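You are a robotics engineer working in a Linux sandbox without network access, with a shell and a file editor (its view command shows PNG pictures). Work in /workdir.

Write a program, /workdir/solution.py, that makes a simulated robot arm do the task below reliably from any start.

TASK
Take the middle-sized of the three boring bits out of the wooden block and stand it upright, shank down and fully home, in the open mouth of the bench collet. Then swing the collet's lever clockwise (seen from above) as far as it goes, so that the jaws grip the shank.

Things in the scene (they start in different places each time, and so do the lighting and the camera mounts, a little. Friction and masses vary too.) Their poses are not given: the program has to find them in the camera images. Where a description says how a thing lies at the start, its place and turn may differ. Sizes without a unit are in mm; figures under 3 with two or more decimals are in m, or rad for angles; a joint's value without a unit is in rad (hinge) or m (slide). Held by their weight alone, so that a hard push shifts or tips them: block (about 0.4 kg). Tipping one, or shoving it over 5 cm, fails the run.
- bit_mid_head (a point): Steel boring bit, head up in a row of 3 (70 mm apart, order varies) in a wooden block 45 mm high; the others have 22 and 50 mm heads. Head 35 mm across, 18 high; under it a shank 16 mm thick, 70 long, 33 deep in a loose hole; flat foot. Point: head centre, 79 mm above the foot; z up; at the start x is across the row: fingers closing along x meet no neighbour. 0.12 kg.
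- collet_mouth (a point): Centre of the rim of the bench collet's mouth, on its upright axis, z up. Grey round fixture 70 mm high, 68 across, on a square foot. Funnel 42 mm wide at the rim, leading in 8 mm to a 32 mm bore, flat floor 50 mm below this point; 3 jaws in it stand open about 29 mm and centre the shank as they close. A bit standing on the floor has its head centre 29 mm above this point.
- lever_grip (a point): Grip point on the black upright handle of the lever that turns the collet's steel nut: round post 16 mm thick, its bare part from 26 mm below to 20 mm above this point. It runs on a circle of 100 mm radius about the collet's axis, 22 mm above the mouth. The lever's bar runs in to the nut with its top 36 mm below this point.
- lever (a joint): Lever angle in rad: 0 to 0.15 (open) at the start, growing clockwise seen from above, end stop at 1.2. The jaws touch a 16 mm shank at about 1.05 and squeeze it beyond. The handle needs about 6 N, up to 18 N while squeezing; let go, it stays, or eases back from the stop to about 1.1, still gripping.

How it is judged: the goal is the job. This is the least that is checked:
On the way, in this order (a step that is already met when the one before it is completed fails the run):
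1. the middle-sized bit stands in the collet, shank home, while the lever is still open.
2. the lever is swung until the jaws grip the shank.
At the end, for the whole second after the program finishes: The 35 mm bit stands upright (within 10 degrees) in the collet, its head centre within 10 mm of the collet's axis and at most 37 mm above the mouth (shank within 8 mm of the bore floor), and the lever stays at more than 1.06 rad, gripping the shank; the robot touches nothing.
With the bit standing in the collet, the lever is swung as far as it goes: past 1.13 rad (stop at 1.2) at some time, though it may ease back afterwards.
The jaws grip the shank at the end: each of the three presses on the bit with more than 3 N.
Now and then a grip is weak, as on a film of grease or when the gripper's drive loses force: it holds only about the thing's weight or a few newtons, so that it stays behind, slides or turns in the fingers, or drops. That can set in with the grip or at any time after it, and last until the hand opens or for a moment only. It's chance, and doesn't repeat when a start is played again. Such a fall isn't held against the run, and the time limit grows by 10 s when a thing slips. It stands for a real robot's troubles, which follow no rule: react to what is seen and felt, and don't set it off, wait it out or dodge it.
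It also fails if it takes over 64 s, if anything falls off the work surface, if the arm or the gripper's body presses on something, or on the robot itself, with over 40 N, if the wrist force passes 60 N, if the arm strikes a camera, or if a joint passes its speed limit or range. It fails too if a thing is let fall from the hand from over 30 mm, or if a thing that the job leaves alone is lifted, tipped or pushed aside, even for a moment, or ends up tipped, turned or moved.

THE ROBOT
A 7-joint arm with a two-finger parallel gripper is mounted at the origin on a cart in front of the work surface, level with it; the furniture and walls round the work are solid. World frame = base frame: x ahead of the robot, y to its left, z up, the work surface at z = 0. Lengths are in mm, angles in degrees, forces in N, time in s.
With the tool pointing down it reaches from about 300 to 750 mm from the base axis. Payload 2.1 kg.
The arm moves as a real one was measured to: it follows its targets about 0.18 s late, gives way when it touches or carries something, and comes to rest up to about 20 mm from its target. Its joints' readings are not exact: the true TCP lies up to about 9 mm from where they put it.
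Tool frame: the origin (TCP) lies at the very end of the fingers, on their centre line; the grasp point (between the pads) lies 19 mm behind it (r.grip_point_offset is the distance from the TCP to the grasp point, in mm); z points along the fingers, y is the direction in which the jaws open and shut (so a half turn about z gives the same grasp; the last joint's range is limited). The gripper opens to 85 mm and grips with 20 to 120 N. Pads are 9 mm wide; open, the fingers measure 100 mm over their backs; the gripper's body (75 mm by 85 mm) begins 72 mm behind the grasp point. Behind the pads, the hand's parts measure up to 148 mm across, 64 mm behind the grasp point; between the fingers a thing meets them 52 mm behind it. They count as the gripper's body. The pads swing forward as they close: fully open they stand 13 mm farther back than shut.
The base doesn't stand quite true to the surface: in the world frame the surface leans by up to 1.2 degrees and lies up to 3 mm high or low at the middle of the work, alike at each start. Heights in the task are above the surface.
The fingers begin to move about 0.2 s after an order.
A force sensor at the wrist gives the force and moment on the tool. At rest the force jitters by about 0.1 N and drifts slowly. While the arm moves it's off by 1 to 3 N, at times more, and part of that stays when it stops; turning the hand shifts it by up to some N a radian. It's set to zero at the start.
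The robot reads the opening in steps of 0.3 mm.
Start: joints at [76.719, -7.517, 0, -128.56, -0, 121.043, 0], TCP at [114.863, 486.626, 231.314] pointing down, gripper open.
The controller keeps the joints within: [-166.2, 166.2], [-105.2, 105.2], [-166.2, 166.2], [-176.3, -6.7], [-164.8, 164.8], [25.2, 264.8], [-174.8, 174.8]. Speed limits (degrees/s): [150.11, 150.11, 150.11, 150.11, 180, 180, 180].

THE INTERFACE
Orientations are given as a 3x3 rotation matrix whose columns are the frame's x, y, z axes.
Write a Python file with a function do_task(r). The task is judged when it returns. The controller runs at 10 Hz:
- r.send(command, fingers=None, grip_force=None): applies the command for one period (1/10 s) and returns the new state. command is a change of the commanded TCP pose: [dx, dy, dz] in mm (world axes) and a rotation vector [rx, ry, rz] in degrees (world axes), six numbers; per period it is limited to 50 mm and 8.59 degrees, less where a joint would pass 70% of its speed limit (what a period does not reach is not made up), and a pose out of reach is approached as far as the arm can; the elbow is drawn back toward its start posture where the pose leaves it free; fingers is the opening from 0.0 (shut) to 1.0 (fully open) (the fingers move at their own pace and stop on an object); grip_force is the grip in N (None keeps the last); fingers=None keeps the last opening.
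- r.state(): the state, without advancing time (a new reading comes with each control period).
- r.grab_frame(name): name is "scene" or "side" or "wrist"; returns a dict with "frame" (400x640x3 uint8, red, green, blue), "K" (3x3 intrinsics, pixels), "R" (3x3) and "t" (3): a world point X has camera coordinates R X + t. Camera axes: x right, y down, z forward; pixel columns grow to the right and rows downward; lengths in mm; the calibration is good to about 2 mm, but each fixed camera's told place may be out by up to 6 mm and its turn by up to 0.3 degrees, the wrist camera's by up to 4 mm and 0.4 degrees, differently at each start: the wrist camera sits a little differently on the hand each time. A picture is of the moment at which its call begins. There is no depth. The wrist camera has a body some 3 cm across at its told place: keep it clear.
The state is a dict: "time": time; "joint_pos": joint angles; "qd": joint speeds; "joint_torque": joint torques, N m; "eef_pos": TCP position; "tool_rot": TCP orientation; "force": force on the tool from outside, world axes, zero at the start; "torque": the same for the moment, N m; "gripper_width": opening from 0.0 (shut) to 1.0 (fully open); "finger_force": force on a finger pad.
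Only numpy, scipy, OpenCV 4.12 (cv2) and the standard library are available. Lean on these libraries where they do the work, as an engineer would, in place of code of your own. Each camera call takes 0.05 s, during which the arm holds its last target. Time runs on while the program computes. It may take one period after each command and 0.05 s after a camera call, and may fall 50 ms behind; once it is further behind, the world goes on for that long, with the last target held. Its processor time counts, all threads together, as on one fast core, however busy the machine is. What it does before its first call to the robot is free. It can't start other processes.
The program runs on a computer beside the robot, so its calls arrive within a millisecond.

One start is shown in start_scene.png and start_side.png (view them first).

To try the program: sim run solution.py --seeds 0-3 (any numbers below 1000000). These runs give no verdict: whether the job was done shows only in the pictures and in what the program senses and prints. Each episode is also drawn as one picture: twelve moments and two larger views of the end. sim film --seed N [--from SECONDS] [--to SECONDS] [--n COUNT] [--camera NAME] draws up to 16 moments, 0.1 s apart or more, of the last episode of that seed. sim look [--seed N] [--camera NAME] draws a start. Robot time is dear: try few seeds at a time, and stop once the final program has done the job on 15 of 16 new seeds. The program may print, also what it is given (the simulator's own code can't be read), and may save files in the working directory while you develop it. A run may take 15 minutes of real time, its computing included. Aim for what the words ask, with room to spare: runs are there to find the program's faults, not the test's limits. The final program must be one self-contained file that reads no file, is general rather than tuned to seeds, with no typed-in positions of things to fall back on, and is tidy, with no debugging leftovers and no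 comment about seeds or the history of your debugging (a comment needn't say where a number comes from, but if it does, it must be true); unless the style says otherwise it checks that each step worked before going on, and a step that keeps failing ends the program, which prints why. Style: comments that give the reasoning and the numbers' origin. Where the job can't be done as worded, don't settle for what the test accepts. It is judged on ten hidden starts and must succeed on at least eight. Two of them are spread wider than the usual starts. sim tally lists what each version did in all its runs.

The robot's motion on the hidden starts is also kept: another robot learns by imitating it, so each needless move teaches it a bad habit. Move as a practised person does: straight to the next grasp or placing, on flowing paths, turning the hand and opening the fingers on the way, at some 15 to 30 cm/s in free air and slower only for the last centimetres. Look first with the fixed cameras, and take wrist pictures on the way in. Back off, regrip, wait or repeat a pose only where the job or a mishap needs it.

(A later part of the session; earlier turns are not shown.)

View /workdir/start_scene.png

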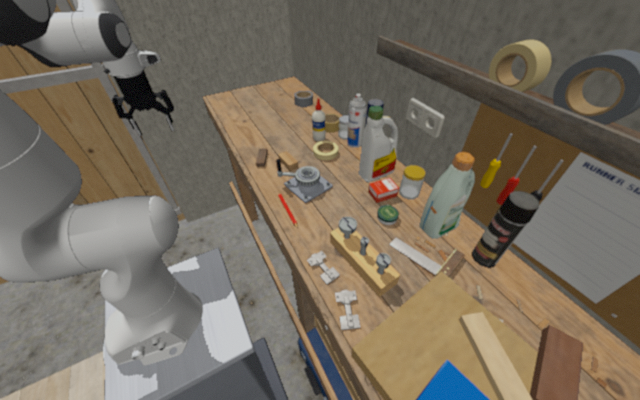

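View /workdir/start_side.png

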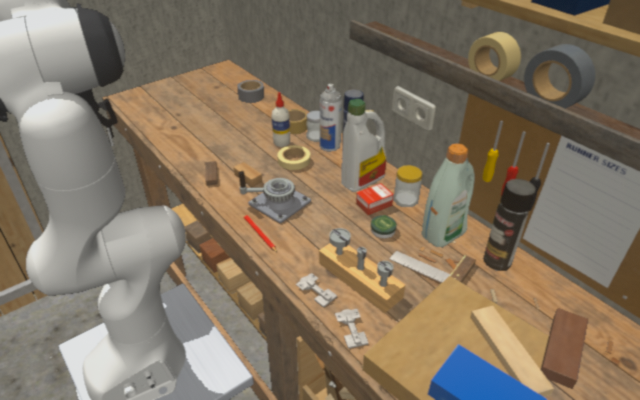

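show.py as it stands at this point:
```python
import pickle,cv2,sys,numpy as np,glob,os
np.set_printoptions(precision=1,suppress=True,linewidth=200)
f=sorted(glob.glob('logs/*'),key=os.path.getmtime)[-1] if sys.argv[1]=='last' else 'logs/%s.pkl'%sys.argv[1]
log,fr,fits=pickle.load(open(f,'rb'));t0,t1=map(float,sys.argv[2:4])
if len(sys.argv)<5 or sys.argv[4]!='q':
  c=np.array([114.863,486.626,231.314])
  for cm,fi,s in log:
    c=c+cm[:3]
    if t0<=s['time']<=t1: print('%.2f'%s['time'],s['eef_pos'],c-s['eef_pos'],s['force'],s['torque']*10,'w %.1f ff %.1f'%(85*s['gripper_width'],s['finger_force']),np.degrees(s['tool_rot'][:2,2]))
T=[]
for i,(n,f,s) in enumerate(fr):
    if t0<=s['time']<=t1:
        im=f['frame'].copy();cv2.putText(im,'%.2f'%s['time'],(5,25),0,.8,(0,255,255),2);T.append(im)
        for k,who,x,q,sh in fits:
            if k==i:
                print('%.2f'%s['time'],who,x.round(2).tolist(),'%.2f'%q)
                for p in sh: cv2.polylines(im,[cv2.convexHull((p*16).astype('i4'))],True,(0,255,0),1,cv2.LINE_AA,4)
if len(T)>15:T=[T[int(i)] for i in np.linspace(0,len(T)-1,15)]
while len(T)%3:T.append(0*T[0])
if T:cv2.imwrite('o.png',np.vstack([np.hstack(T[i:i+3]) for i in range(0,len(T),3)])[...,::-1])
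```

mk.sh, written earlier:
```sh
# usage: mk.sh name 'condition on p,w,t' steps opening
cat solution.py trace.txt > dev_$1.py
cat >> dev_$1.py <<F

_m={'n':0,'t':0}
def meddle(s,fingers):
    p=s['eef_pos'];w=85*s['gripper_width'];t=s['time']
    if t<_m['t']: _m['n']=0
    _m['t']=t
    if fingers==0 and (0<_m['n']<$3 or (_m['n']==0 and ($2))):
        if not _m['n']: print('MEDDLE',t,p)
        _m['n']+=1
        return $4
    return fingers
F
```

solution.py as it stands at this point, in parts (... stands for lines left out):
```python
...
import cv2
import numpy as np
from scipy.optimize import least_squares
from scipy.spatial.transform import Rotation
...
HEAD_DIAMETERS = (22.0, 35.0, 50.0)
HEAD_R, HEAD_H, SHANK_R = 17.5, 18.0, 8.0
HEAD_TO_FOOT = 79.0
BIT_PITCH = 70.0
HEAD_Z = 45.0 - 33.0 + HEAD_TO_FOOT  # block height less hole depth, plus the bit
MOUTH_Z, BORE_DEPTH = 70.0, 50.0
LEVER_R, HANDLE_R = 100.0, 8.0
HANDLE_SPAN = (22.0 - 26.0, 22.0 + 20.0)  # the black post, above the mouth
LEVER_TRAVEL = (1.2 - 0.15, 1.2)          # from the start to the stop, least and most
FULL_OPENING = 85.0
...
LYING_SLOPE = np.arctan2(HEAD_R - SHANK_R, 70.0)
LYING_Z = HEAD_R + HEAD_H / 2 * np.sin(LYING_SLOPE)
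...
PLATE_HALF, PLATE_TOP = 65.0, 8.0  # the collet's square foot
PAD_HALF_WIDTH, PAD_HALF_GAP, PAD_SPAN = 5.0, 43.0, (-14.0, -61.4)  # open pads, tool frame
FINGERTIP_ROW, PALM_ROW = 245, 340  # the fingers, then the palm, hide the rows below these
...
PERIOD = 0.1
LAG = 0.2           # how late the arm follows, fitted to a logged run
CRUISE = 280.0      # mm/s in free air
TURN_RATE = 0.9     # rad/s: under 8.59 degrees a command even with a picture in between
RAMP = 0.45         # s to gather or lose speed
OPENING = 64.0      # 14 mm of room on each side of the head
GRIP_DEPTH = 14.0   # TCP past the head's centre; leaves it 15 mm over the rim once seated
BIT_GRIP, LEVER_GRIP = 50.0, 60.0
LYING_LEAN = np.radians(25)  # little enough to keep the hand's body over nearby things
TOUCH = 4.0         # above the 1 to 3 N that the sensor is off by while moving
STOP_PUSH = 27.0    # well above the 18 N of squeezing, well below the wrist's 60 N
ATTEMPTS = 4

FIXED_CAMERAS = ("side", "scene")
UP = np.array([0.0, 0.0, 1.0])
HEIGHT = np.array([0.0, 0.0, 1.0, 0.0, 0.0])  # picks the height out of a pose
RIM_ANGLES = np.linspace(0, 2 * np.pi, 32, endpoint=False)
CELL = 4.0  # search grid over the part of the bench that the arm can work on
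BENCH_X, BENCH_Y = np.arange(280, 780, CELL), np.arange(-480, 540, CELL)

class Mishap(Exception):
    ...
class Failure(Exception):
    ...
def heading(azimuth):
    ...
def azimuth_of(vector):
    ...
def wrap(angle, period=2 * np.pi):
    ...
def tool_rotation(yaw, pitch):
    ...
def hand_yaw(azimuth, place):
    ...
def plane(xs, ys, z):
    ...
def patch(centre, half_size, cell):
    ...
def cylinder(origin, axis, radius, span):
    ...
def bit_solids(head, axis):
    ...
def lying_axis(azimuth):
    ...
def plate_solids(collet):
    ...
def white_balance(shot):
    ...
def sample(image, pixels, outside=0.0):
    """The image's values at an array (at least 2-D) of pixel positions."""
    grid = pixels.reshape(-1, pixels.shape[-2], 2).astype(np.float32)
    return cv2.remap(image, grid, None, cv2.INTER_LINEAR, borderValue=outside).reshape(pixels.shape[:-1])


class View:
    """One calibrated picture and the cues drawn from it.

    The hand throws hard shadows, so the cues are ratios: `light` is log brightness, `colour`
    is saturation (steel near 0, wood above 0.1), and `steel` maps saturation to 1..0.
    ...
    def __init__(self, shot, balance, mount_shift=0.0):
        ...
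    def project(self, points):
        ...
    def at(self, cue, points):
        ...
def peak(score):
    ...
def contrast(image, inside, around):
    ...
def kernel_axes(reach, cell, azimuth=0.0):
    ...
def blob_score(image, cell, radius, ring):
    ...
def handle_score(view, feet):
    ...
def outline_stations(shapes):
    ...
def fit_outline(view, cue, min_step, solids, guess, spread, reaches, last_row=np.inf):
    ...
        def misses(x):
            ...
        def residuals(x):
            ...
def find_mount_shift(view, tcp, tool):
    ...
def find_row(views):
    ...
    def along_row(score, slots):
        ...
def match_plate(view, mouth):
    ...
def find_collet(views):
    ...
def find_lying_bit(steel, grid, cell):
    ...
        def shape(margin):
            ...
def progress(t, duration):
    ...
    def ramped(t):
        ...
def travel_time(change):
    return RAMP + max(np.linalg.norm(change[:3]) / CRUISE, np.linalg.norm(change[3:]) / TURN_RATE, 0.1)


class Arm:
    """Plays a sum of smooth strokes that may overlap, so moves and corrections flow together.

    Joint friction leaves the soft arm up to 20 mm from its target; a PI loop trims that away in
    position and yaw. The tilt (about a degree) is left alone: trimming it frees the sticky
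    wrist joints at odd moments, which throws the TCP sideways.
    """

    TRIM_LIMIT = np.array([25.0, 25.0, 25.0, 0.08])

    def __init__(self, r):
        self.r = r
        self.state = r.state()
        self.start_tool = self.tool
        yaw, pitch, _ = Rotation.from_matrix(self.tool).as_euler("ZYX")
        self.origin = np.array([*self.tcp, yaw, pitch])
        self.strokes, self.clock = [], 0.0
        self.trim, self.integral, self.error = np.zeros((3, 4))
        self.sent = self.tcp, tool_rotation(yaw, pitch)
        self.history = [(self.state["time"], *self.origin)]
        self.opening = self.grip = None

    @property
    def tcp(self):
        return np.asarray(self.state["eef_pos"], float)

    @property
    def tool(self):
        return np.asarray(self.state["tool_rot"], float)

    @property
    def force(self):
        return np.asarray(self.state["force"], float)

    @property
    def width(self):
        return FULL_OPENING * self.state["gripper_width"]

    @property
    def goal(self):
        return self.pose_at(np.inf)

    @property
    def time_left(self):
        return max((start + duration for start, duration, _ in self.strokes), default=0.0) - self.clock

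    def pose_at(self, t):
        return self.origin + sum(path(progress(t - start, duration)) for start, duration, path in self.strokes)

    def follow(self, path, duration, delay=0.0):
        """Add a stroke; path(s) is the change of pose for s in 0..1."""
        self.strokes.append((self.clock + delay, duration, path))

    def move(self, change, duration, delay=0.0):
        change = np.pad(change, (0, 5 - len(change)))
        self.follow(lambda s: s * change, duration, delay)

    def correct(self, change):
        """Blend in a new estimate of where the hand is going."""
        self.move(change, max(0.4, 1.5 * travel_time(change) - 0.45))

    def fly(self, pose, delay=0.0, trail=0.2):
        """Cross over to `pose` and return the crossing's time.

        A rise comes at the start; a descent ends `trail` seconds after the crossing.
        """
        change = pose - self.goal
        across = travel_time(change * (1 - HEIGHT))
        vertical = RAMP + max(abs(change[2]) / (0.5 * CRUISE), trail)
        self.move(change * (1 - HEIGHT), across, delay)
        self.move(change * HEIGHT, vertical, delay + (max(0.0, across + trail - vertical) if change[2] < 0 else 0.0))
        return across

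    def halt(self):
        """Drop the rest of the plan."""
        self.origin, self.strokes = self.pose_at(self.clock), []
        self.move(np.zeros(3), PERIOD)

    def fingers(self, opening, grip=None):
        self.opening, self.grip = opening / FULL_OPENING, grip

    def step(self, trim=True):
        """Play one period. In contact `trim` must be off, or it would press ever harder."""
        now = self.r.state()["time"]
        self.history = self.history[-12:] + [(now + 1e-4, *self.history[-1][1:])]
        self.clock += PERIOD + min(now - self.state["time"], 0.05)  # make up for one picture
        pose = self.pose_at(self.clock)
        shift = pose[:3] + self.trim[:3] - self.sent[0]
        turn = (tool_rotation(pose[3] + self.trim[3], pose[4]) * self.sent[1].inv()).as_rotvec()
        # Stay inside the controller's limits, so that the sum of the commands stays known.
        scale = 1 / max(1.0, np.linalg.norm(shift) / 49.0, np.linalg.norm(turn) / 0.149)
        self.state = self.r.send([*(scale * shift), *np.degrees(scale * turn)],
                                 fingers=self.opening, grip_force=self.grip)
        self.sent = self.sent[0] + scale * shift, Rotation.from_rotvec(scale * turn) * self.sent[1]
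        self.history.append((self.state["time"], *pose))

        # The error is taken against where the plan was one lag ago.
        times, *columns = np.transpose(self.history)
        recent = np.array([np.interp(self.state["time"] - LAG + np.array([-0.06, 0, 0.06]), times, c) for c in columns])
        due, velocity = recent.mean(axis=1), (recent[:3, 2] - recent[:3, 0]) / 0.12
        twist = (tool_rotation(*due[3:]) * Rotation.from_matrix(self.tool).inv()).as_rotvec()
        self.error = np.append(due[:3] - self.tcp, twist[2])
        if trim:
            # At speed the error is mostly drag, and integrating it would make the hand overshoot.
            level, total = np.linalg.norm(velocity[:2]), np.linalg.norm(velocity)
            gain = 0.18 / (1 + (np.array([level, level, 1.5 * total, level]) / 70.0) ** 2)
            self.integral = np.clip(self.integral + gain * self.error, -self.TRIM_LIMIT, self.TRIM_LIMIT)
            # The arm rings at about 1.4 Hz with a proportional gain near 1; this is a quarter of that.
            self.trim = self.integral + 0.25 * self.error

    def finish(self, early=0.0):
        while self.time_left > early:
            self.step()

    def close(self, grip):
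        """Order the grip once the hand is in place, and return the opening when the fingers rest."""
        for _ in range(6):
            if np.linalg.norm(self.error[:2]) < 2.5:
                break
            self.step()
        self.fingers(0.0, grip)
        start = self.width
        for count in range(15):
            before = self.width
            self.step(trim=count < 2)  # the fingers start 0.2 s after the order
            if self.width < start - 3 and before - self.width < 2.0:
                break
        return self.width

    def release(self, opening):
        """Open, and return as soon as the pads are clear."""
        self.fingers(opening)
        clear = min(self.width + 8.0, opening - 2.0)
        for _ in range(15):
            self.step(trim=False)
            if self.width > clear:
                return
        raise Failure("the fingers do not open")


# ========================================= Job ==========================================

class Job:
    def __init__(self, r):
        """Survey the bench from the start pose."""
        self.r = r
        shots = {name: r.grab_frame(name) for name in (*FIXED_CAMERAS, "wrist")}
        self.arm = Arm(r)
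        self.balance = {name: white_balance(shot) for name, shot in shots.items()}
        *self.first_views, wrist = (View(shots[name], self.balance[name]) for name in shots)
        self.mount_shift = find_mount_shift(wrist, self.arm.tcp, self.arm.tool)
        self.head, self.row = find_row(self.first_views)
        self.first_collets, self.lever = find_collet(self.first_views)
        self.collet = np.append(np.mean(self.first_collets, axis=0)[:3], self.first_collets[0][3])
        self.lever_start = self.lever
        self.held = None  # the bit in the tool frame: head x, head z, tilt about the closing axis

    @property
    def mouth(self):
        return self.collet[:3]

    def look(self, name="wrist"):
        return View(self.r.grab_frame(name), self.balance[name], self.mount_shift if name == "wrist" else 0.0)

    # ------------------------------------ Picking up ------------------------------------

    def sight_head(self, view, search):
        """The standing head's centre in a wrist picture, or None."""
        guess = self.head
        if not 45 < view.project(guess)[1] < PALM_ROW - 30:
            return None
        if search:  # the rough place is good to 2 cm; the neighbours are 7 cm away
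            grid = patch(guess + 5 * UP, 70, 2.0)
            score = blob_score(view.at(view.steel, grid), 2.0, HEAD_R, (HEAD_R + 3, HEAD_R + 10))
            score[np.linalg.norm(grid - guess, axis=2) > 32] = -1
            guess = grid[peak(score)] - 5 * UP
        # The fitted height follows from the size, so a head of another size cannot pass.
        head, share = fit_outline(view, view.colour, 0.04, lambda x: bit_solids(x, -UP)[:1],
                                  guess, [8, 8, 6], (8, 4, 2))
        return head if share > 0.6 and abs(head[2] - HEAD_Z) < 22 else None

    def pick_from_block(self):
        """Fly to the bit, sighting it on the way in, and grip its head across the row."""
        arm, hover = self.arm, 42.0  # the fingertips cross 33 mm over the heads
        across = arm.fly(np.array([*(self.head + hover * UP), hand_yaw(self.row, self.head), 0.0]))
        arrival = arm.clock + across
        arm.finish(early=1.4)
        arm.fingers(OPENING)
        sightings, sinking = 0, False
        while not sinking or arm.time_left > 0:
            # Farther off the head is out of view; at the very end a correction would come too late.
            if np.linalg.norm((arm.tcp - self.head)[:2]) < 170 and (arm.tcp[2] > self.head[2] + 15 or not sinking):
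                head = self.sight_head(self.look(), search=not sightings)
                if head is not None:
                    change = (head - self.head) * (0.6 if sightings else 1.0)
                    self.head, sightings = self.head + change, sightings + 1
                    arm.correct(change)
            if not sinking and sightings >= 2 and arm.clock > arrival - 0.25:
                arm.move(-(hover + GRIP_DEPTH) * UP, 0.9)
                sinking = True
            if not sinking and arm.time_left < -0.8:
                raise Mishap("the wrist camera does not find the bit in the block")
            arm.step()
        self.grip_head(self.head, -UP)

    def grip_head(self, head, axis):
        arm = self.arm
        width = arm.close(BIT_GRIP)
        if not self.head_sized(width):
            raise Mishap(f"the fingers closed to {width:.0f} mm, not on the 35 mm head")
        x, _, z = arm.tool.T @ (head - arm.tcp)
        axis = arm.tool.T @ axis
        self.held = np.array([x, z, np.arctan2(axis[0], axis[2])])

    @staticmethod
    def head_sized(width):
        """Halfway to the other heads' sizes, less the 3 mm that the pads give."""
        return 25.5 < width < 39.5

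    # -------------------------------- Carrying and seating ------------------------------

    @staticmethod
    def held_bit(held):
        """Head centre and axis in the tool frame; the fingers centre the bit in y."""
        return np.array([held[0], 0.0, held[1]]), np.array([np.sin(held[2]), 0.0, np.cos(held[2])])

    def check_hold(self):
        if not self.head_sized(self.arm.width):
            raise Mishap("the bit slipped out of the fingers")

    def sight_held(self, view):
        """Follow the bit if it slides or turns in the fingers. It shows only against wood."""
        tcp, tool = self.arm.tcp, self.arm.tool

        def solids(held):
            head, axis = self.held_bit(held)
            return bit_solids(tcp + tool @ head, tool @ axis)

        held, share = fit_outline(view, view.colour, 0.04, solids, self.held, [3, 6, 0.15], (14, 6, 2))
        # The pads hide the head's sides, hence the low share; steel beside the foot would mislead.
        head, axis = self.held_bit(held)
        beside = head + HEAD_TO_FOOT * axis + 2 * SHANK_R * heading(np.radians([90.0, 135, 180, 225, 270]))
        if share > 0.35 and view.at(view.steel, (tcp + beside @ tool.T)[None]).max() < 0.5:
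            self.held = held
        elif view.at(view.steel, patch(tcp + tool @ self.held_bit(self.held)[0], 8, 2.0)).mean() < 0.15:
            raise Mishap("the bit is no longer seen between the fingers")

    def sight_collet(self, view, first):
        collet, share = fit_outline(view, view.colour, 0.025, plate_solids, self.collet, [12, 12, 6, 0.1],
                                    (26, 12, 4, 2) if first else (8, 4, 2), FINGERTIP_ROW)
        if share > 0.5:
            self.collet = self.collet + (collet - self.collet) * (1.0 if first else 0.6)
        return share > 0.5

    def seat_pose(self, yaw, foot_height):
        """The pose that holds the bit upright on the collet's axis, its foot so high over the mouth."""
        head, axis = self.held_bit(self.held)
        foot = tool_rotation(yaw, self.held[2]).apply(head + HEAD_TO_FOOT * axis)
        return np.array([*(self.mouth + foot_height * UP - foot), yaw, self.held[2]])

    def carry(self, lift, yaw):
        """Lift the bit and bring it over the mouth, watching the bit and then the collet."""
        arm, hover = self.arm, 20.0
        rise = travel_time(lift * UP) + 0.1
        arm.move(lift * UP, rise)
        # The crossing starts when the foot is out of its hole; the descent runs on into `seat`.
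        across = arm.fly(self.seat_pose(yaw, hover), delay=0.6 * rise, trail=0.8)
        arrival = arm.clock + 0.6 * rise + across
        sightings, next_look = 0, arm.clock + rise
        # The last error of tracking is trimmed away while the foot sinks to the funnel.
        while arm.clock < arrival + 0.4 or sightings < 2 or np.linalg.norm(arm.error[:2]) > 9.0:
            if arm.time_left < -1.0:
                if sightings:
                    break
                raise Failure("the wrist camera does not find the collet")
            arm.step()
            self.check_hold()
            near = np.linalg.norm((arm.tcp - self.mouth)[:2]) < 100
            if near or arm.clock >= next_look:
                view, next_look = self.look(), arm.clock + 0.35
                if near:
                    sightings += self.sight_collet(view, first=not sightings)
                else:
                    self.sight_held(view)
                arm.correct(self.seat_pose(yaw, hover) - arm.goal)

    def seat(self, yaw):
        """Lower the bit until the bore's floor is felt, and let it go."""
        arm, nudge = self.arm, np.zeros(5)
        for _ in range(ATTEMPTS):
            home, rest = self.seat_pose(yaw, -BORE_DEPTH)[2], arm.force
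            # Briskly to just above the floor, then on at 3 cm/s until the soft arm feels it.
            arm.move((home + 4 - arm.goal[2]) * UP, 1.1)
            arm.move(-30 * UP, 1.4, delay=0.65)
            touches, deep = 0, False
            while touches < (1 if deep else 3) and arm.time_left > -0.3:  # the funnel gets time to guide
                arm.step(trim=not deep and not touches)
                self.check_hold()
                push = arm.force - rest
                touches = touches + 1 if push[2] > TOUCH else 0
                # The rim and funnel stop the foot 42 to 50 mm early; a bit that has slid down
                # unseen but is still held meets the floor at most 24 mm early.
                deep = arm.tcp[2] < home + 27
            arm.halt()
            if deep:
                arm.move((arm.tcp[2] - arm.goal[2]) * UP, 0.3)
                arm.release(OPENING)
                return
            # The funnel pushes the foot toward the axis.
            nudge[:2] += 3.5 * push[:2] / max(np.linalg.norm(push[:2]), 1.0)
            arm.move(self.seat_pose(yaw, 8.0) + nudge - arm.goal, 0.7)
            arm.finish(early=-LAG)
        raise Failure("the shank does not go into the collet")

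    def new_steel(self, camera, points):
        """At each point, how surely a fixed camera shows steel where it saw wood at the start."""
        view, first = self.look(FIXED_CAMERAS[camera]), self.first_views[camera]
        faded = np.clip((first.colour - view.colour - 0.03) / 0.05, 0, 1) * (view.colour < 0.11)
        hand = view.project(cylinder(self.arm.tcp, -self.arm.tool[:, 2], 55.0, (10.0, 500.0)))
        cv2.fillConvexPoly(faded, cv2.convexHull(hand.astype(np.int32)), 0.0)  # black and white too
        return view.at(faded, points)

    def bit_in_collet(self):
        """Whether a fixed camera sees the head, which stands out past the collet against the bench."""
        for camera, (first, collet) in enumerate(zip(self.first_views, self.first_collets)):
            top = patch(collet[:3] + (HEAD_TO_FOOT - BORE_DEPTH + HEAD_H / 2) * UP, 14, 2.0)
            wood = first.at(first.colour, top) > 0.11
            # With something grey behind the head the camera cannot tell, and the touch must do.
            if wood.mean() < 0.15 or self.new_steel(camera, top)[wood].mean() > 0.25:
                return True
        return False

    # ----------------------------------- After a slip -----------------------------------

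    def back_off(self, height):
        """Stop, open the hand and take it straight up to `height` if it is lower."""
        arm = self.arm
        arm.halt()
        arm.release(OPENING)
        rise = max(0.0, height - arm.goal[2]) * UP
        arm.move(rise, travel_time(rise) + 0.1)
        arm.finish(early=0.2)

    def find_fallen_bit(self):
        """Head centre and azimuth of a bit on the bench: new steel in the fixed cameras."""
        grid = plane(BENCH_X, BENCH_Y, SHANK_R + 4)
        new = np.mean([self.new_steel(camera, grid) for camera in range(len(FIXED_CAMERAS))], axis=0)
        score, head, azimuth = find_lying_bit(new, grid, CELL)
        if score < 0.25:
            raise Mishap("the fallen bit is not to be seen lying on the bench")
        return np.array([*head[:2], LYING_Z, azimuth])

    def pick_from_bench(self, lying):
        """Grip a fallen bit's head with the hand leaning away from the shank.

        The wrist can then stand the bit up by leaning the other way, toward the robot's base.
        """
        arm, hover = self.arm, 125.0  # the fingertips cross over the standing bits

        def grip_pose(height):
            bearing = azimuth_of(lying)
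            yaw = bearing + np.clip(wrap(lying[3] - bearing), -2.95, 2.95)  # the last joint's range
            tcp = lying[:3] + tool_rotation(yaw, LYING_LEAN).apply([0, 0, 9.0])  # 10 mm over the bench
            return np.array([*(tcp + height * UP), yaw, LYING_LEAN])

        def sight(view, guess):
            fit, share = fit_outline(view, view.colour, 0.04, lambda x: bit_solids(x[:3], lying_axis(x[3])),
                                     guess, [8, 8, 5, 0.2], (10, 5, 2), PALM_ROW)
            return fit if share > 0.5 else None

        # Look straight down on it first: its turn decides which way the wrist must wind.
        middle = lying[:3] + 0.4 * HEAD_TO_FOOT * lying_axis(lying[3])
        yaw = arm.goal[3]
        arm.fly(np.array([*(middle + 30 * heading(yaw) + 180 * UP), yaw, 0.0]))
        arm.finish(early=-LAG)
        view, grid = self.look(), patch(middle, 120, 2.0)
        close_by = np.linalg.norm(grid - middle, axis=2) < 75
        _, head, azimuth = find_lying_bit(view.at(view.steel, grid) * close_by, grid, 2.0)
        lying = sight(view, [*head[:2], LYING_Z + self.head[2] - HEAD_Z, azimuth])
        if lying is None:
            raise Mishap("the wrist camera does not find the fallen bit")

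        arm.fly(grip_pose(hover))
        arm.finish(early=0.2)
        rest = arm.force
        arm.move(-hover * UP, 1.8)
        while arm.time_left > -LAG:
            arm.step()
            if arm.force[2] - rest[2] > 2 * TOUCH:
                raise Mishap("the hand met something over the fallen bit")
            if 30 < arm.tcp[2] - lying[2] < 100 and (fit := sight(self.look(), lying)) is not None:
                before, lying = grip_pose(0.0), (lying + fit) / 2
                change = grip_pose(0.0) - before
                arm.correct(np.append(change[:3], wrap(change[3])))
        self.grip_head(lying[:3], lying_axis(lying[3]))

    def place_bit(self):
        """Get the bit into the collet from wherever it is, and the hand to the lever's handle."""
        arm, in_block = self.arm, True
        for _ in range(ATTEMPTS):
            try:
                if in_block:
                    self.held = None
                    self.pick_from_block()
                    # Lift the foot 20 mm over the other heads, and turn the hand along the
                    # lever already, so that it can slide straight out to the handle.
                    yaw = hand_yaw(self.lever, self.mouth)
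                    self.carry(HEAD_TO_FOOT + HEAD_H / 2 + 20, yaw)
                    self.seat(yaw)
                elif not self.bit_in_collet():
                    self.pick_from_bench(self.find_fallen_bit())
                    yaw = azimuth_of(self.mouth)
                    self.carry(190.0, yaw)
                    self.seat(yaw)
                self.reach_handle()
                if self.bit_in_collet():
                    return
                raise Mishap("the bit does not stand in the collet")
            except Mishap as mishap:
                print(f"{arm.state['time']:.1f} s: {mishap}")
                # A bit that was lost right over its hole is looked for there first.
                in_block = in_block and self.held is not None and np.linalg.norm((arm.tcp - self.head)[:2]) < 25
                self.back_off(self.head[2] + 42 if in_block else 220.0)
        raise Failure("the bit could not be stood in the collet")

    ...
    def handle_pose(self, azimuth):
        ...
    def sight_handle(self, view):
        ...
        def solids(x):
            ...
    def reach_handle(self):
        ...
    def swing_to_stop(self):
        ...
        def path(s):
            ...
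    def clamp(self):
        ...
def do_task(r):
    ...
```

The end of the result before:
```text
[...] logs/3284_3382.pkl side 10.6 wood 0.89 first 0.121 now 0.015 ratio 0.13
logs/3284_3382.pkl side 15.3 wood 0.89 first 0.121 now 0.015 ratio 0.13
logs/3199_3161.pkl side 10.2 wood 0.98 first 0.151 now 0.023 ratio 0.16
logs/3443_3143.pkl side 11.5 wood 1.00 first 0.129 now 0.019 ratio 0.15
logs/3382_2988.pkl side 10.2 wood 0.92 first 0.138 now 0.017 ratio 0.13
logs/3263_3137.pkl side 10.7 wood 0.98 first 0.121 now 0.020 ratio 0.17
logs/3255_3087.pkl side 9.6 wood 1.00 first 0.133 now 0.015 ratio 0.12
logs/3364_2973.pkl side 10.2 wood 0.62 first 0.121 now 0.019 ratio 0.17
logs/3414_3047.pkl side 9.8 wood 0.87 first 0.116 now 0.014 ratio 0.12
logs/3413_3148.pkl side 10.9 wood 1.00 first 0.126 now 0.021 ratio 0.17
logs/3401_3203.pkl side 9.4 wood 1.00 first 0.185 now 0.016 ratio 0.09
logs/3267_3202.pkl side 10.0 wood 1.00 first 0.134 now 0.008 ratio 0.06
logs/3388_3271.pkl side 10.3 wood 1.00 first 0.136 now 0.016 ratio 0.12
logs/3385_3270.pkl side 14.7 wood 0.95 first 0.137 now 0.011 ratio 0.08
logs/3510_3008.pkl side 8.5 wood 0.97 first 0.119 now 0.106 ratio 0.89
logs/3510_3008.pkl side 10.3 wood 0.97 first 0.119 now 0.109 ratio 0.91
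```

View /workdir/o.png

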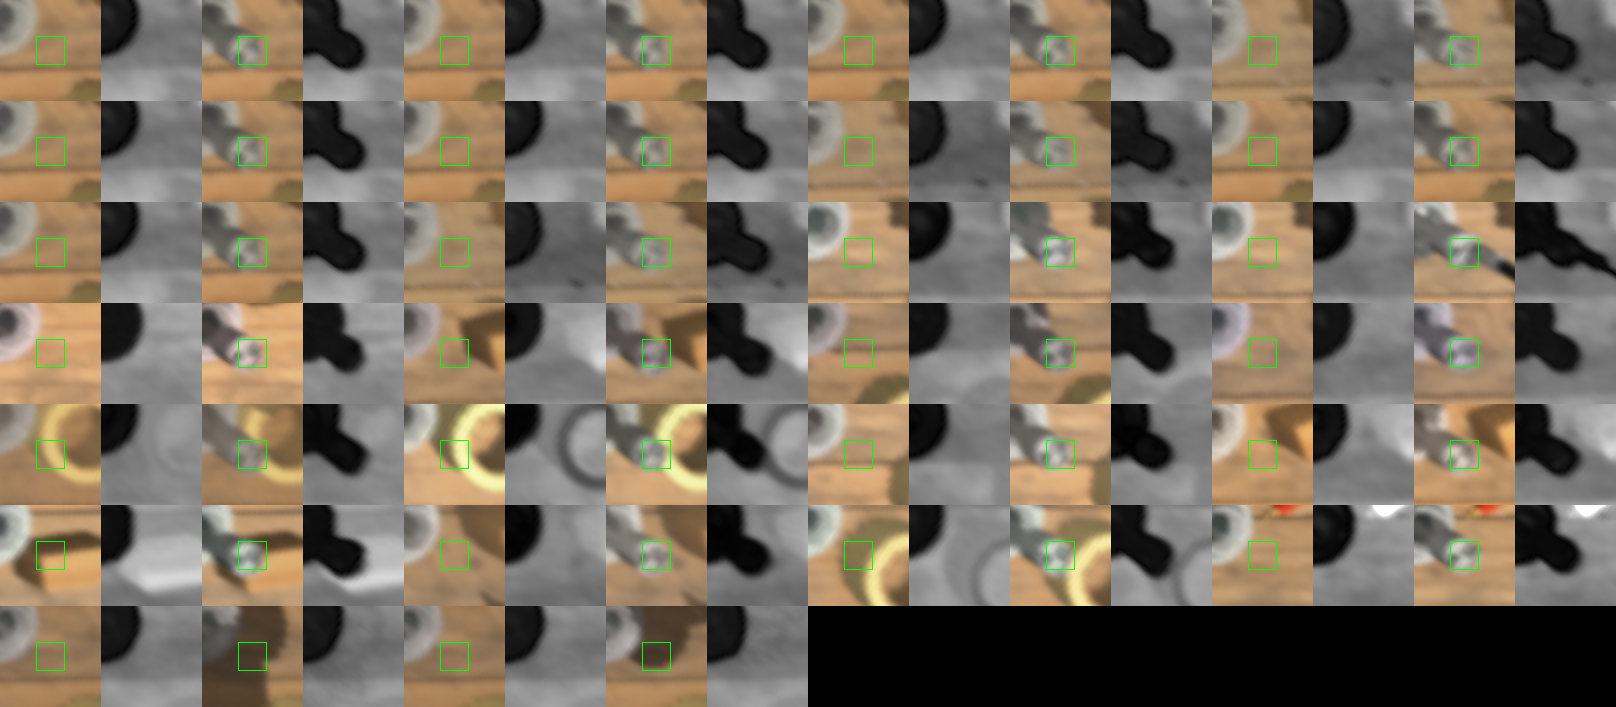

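```bash
cd /workdir; python3 - <<'E'
s=open('solution.py').read()
def rep(a,b):
    global s
    assert s.count(a)==1,a
    s=s.replace(a,b)
a=s.index("    def new_steel");b=s.index("    # ----------------------------------- After")
s=s[:a]+'''    def new_steel(self, camera, points):
        """At each point, how surely (0..1) a fixed camera shows steel where it saw colour at the start.

        Steel leaves under 0.3 of the wood's saturation, a shadow about 0.9.
        """
        view, first = self.look(FIXED_CAMERAS[camera]), self.first_views[camera]
        faded = np.clip((0.7 - view.colour / (first.colour + 1e-3)) / 0.3, 0, 1) * (first.colour > COLOURED)
        hand = view.project(cylinder(self.arm.tcp, -self.arm.tool[:, 2], 55.0, (10.0, 500.0)))
        cv2.fillConvexPoly(faded, cv2.convexHull(hand.astype(np.int32)), 0.0)  # colourless too
        return view.at(faded, points)

    def bit_in_collet(self, felt):
        """Whether a fixed camera sees the head, which stands out past the collet against the bench.

        If both have something grey behind it, only `felt` (the floor was touched) can tell.
        """
        for camera, (first, collet) in enumerate(zip(self.first_views, self.first_collets)):
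            top = patch(collet[:3] + (HEAD_TO_FOOT - BORE_DEPTH + HEAD_H / 2) * UP, 14, 2.0)
            coloured = first.at(first.colour, top) > COLOURED
            if coloured.mean() > 0.5:
                if self.new_steel(camera, top)[coloured].mean() > 0.3:
                    return True
                felt = False
        return felt

'''+s[b:]
rep('FIXED_CAMERAS = (','COLOURED = 0.06  # saturation between that of steel (0.02) and of hazy wood (0.09)\nFIXED_CAMERAS = (')
rep("is saturation (steel near 0, wood above 0.1)","is saturation (steel near 0, wood about 0.1 and up)")
a=s.index("    def find_fallen_bit");b=s.index("    def pick_from_bench")
s=s[:a]+'''    def sight_lying(self, view, guess):
        """A lying bit's (head x, y, z, head azimuth) in a wrist picture, or None."""
        fit, share = fit_outline(view, view.colour, 0.025, lambda x: bit_solids(x[:3], lying_axis(x[3])),
                                 guess, [8, 8, 5, 0.2], (10, 5, 2), PALM_ROW)
        return fit if share > 0.55 else None

    def find_fallen_bit(self):
        """Find the bit lying on the bench: roughly as new steel in the fixed cameras, then from above."""
        arm = self.arm
        grid = plane(BENCH_X, BENCH_Y, SHANK_R + 4)
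        new = np.mean([self.new_steel(camera, grid) for camera in range(len(FIXED_CAMERAS))], axis=0)
        score, head, azimuth = find_lying_bit(new, grid, CELL)
        if score > 0.25:
            middle, radius = head + 0.4 * HEAD_TO_FOOT * lying_axis(azimuth), 80.0
        else:  # hidden from them, so most likely close behind the block
            middle, radius = (self.head + self.mouth) / 2, 170.0
        middle[2] = SHANK_R + 4

        yaw = arm.goal[3]
        arm.fly(np.array([*(middle + 30 * heading(yaw) + (120 + radius) * UP), yaw, 0.0]))
        arm.finish(early=-LAG)
        view, grid = self.look(), patch(middle, radius + 90, 3.0)
        grid_seen = (np.linalg.norm(grid - middle, axis=2) < radius) & (view.project(grid)[..., 1] < FINGERTIP_ROW)
        _, head, azimuth = find_lying_bit(view.at(view.steel, grid) * grid_seen, grid, 3.0)
        lying = self.sight_lying(view, [*head[:2], LYING_Z + self.head[2] - HEAD_Z, azimuth])
        if lying is None:
            raise Mishap("the fallen bit is not to be seen lying on the bench")
        return lying

'''+s[b:]
a=s.index("        def sight(view, guess)");b=s.index("        arm.fly(grip_pose(hover))")
s=s[:a]+s[b:]
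rep("(fit := sight(self.look(), lying))","(fit := self.sight_lying(self.look(), lying))")
rep("""                if in_block:
                    self.held = None""","""                felt = True
                if in_block:
                    self.held = None""")
rep("""                elif not self.bit_in_collet():
""","""                elif not self.bit_in_collet(felt=False):  # it may have dropped straight in
""")
rep("                if self.bit_in_collet():","                if self.bit_in_collet(felt=True):")
rep("                felt = True\n","")
open('solution.py','w').write(s)
t=open('trace.txt').read().replace("'sight'):","'sight_lying'):").replace("print('  ',who,","if any(w==who for _,w,*_ in p.fits): print('  ',who,")
open('trace.txt','w').write(t)
E
bash mk.sh drop "25<w<36 and p[2]>175 and p[1]>20" 3 0.46
sim run dev_drop.py --seeds 14; python3 show.py last 7.6 40 q
```

View /workdir/o.png

```text
seed 14: ran (35.14 s, 0.14 s of it while the program computed)
  peaks (forces smoothed over 0.04 s; joint_speed as a share of its limit): {'wrist_N': 34.53, 'joint_speed': 0.67}
  printed:
    4.94 grip_head  held [ -0.35 -19.06  -0.01] head [ 514.61 -203.74   99.77] err [-0.6 -0.7  5.1]
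    MEDDLE 6.7417 [516.22  25.61 190.86]
    7.5 s: the bit slipped out of the fingers
    8.54 bit_in_collet False  err [-3.4 -0.9  4.9]
    10.04 find_fallen_bit [502.31  15.27  28.14   4.65]  err [ 1.6 -1.  -1. ]
    17.94 grip_head  held [ 2.32 -6.46 -1.01] head [498.07  19.13  29.51] err [-0.8 -0.9 -3.2]
    22.54 carry   err [ 2.8  8.  -5.7]
    24.19 seat  below home -2.3 held [ 2.32 -6.46 -1.01] err [-3.5 -0.9 -9.7]
    28.74 reach_handle  lever change -0.014 err [ 3.6 -0.1 -1. ]
    28.74 bit_in_collet True  err [ 3.6 -0.1 -1. ]
    32.89 swing_to_stop  travel 1.092 end-plate 69.9 err [13.7  1.  -2.5]
    Done: the bit stands in the collet and the lever has been swung to its stop.
    log 3510_3008 ff [51, 1, 49, 3, 57]
       sight_head [0.99, 1.0, 1.0, 0.92, 0.91, 0.9]
       sight_held [0.55, 0.4, 0.51, 0.53, 0.61, 0.73]
       sight_collet [0.76, 0.78, 0.93, 0.97, 0.98, 0.91, 0.86, 0.82, 0.77, 0.7, 0.65, 0.67, 0.64, 0.62, 0.59, 0.59, 0.58, 0.58, 0.55]
       sight_handle [0.62, 0.73]
       sight_lying [0.91, 0.88, 0.87, 0.88, 0.87, 0.86]
seed 14 drawn, picture: /workdir/pics/film_46_14.png
1 run
10.04 sight_lying [502.31, 15.27, 28.14, 4.65] 0.91
15.89 sight_lying [497.33, 17.75, 28.81, 4.66] 0.88
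16.04 sight_lying [497.58, 18.27, 29.42, 4.66] 0.87
16.19 sight_lying [497.8, 18.75, 29.85, 4.66] 0.88
16.34 sight_lying [497.87, 19.26, 29.86, 4.66] 0.87
16.49 sight_lying [498.07, 19.59, 29.38, 4.66] 0.86
19.24 sight_held [2.17, -2.76, -1.03] 0.53
19.59 sight_held [2.56, -1.5, -1.04] 0.61
19.94 sight_held [3.09, -0.16, -1.02] 0.73
20.29 sight_collet [516.1, 197.85, 73.21, 0.19] 0.97
20.44 sight_collet [516.72, 198.94, 73.27, 0.19] 0.98
20.59 sight_collet [516.89, 199.87, 73.36, 0.19] 0.91
20.74 sight_collet [516.75, 201.07, 73.44, 0.19] 0.86
20.89 sight_collet [516.58, 202.18, 73.02, 0.2] 0.82
21.04 sight_collet [515.47, 202.95, 73.59, 0.19] 0.77
21.19 sight_collet [514.98, 203.32, 72.81, 0.19] 0.70
21.34 sight_collet [515.4, 203.35, 72.58, 0.19] 0.65
21.49 sight_collet [515.09, 202.81, 72.46, 0.19] 0.67
21.64 sight_collet [515.0, 202.19, 72.94, 0.19] 0.64
21.79 sight_collet [516.38, 201.83, 73.35, 0.19] 0.62
21.94 sight_collet [517.3, 201.61, 73.81, 0.19] 0.59
22.09 sight_collet [518.46, 201.66, 74.05, 0.2] 0.59
22.24 sight_collet [520.17, 202.32, 74.13, 0.19] 0.58
22.39 sight_collet [520.99, 202.83, 74.12, 0.19] 0.58
22.54 sight_collet [521.23, 203.31, 74.11, 0.18] 0.55
26.39 sight_handle [2.5, -0.89] 0.62
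33.79 sight_handle [1.52, -1.87] 0.73
```

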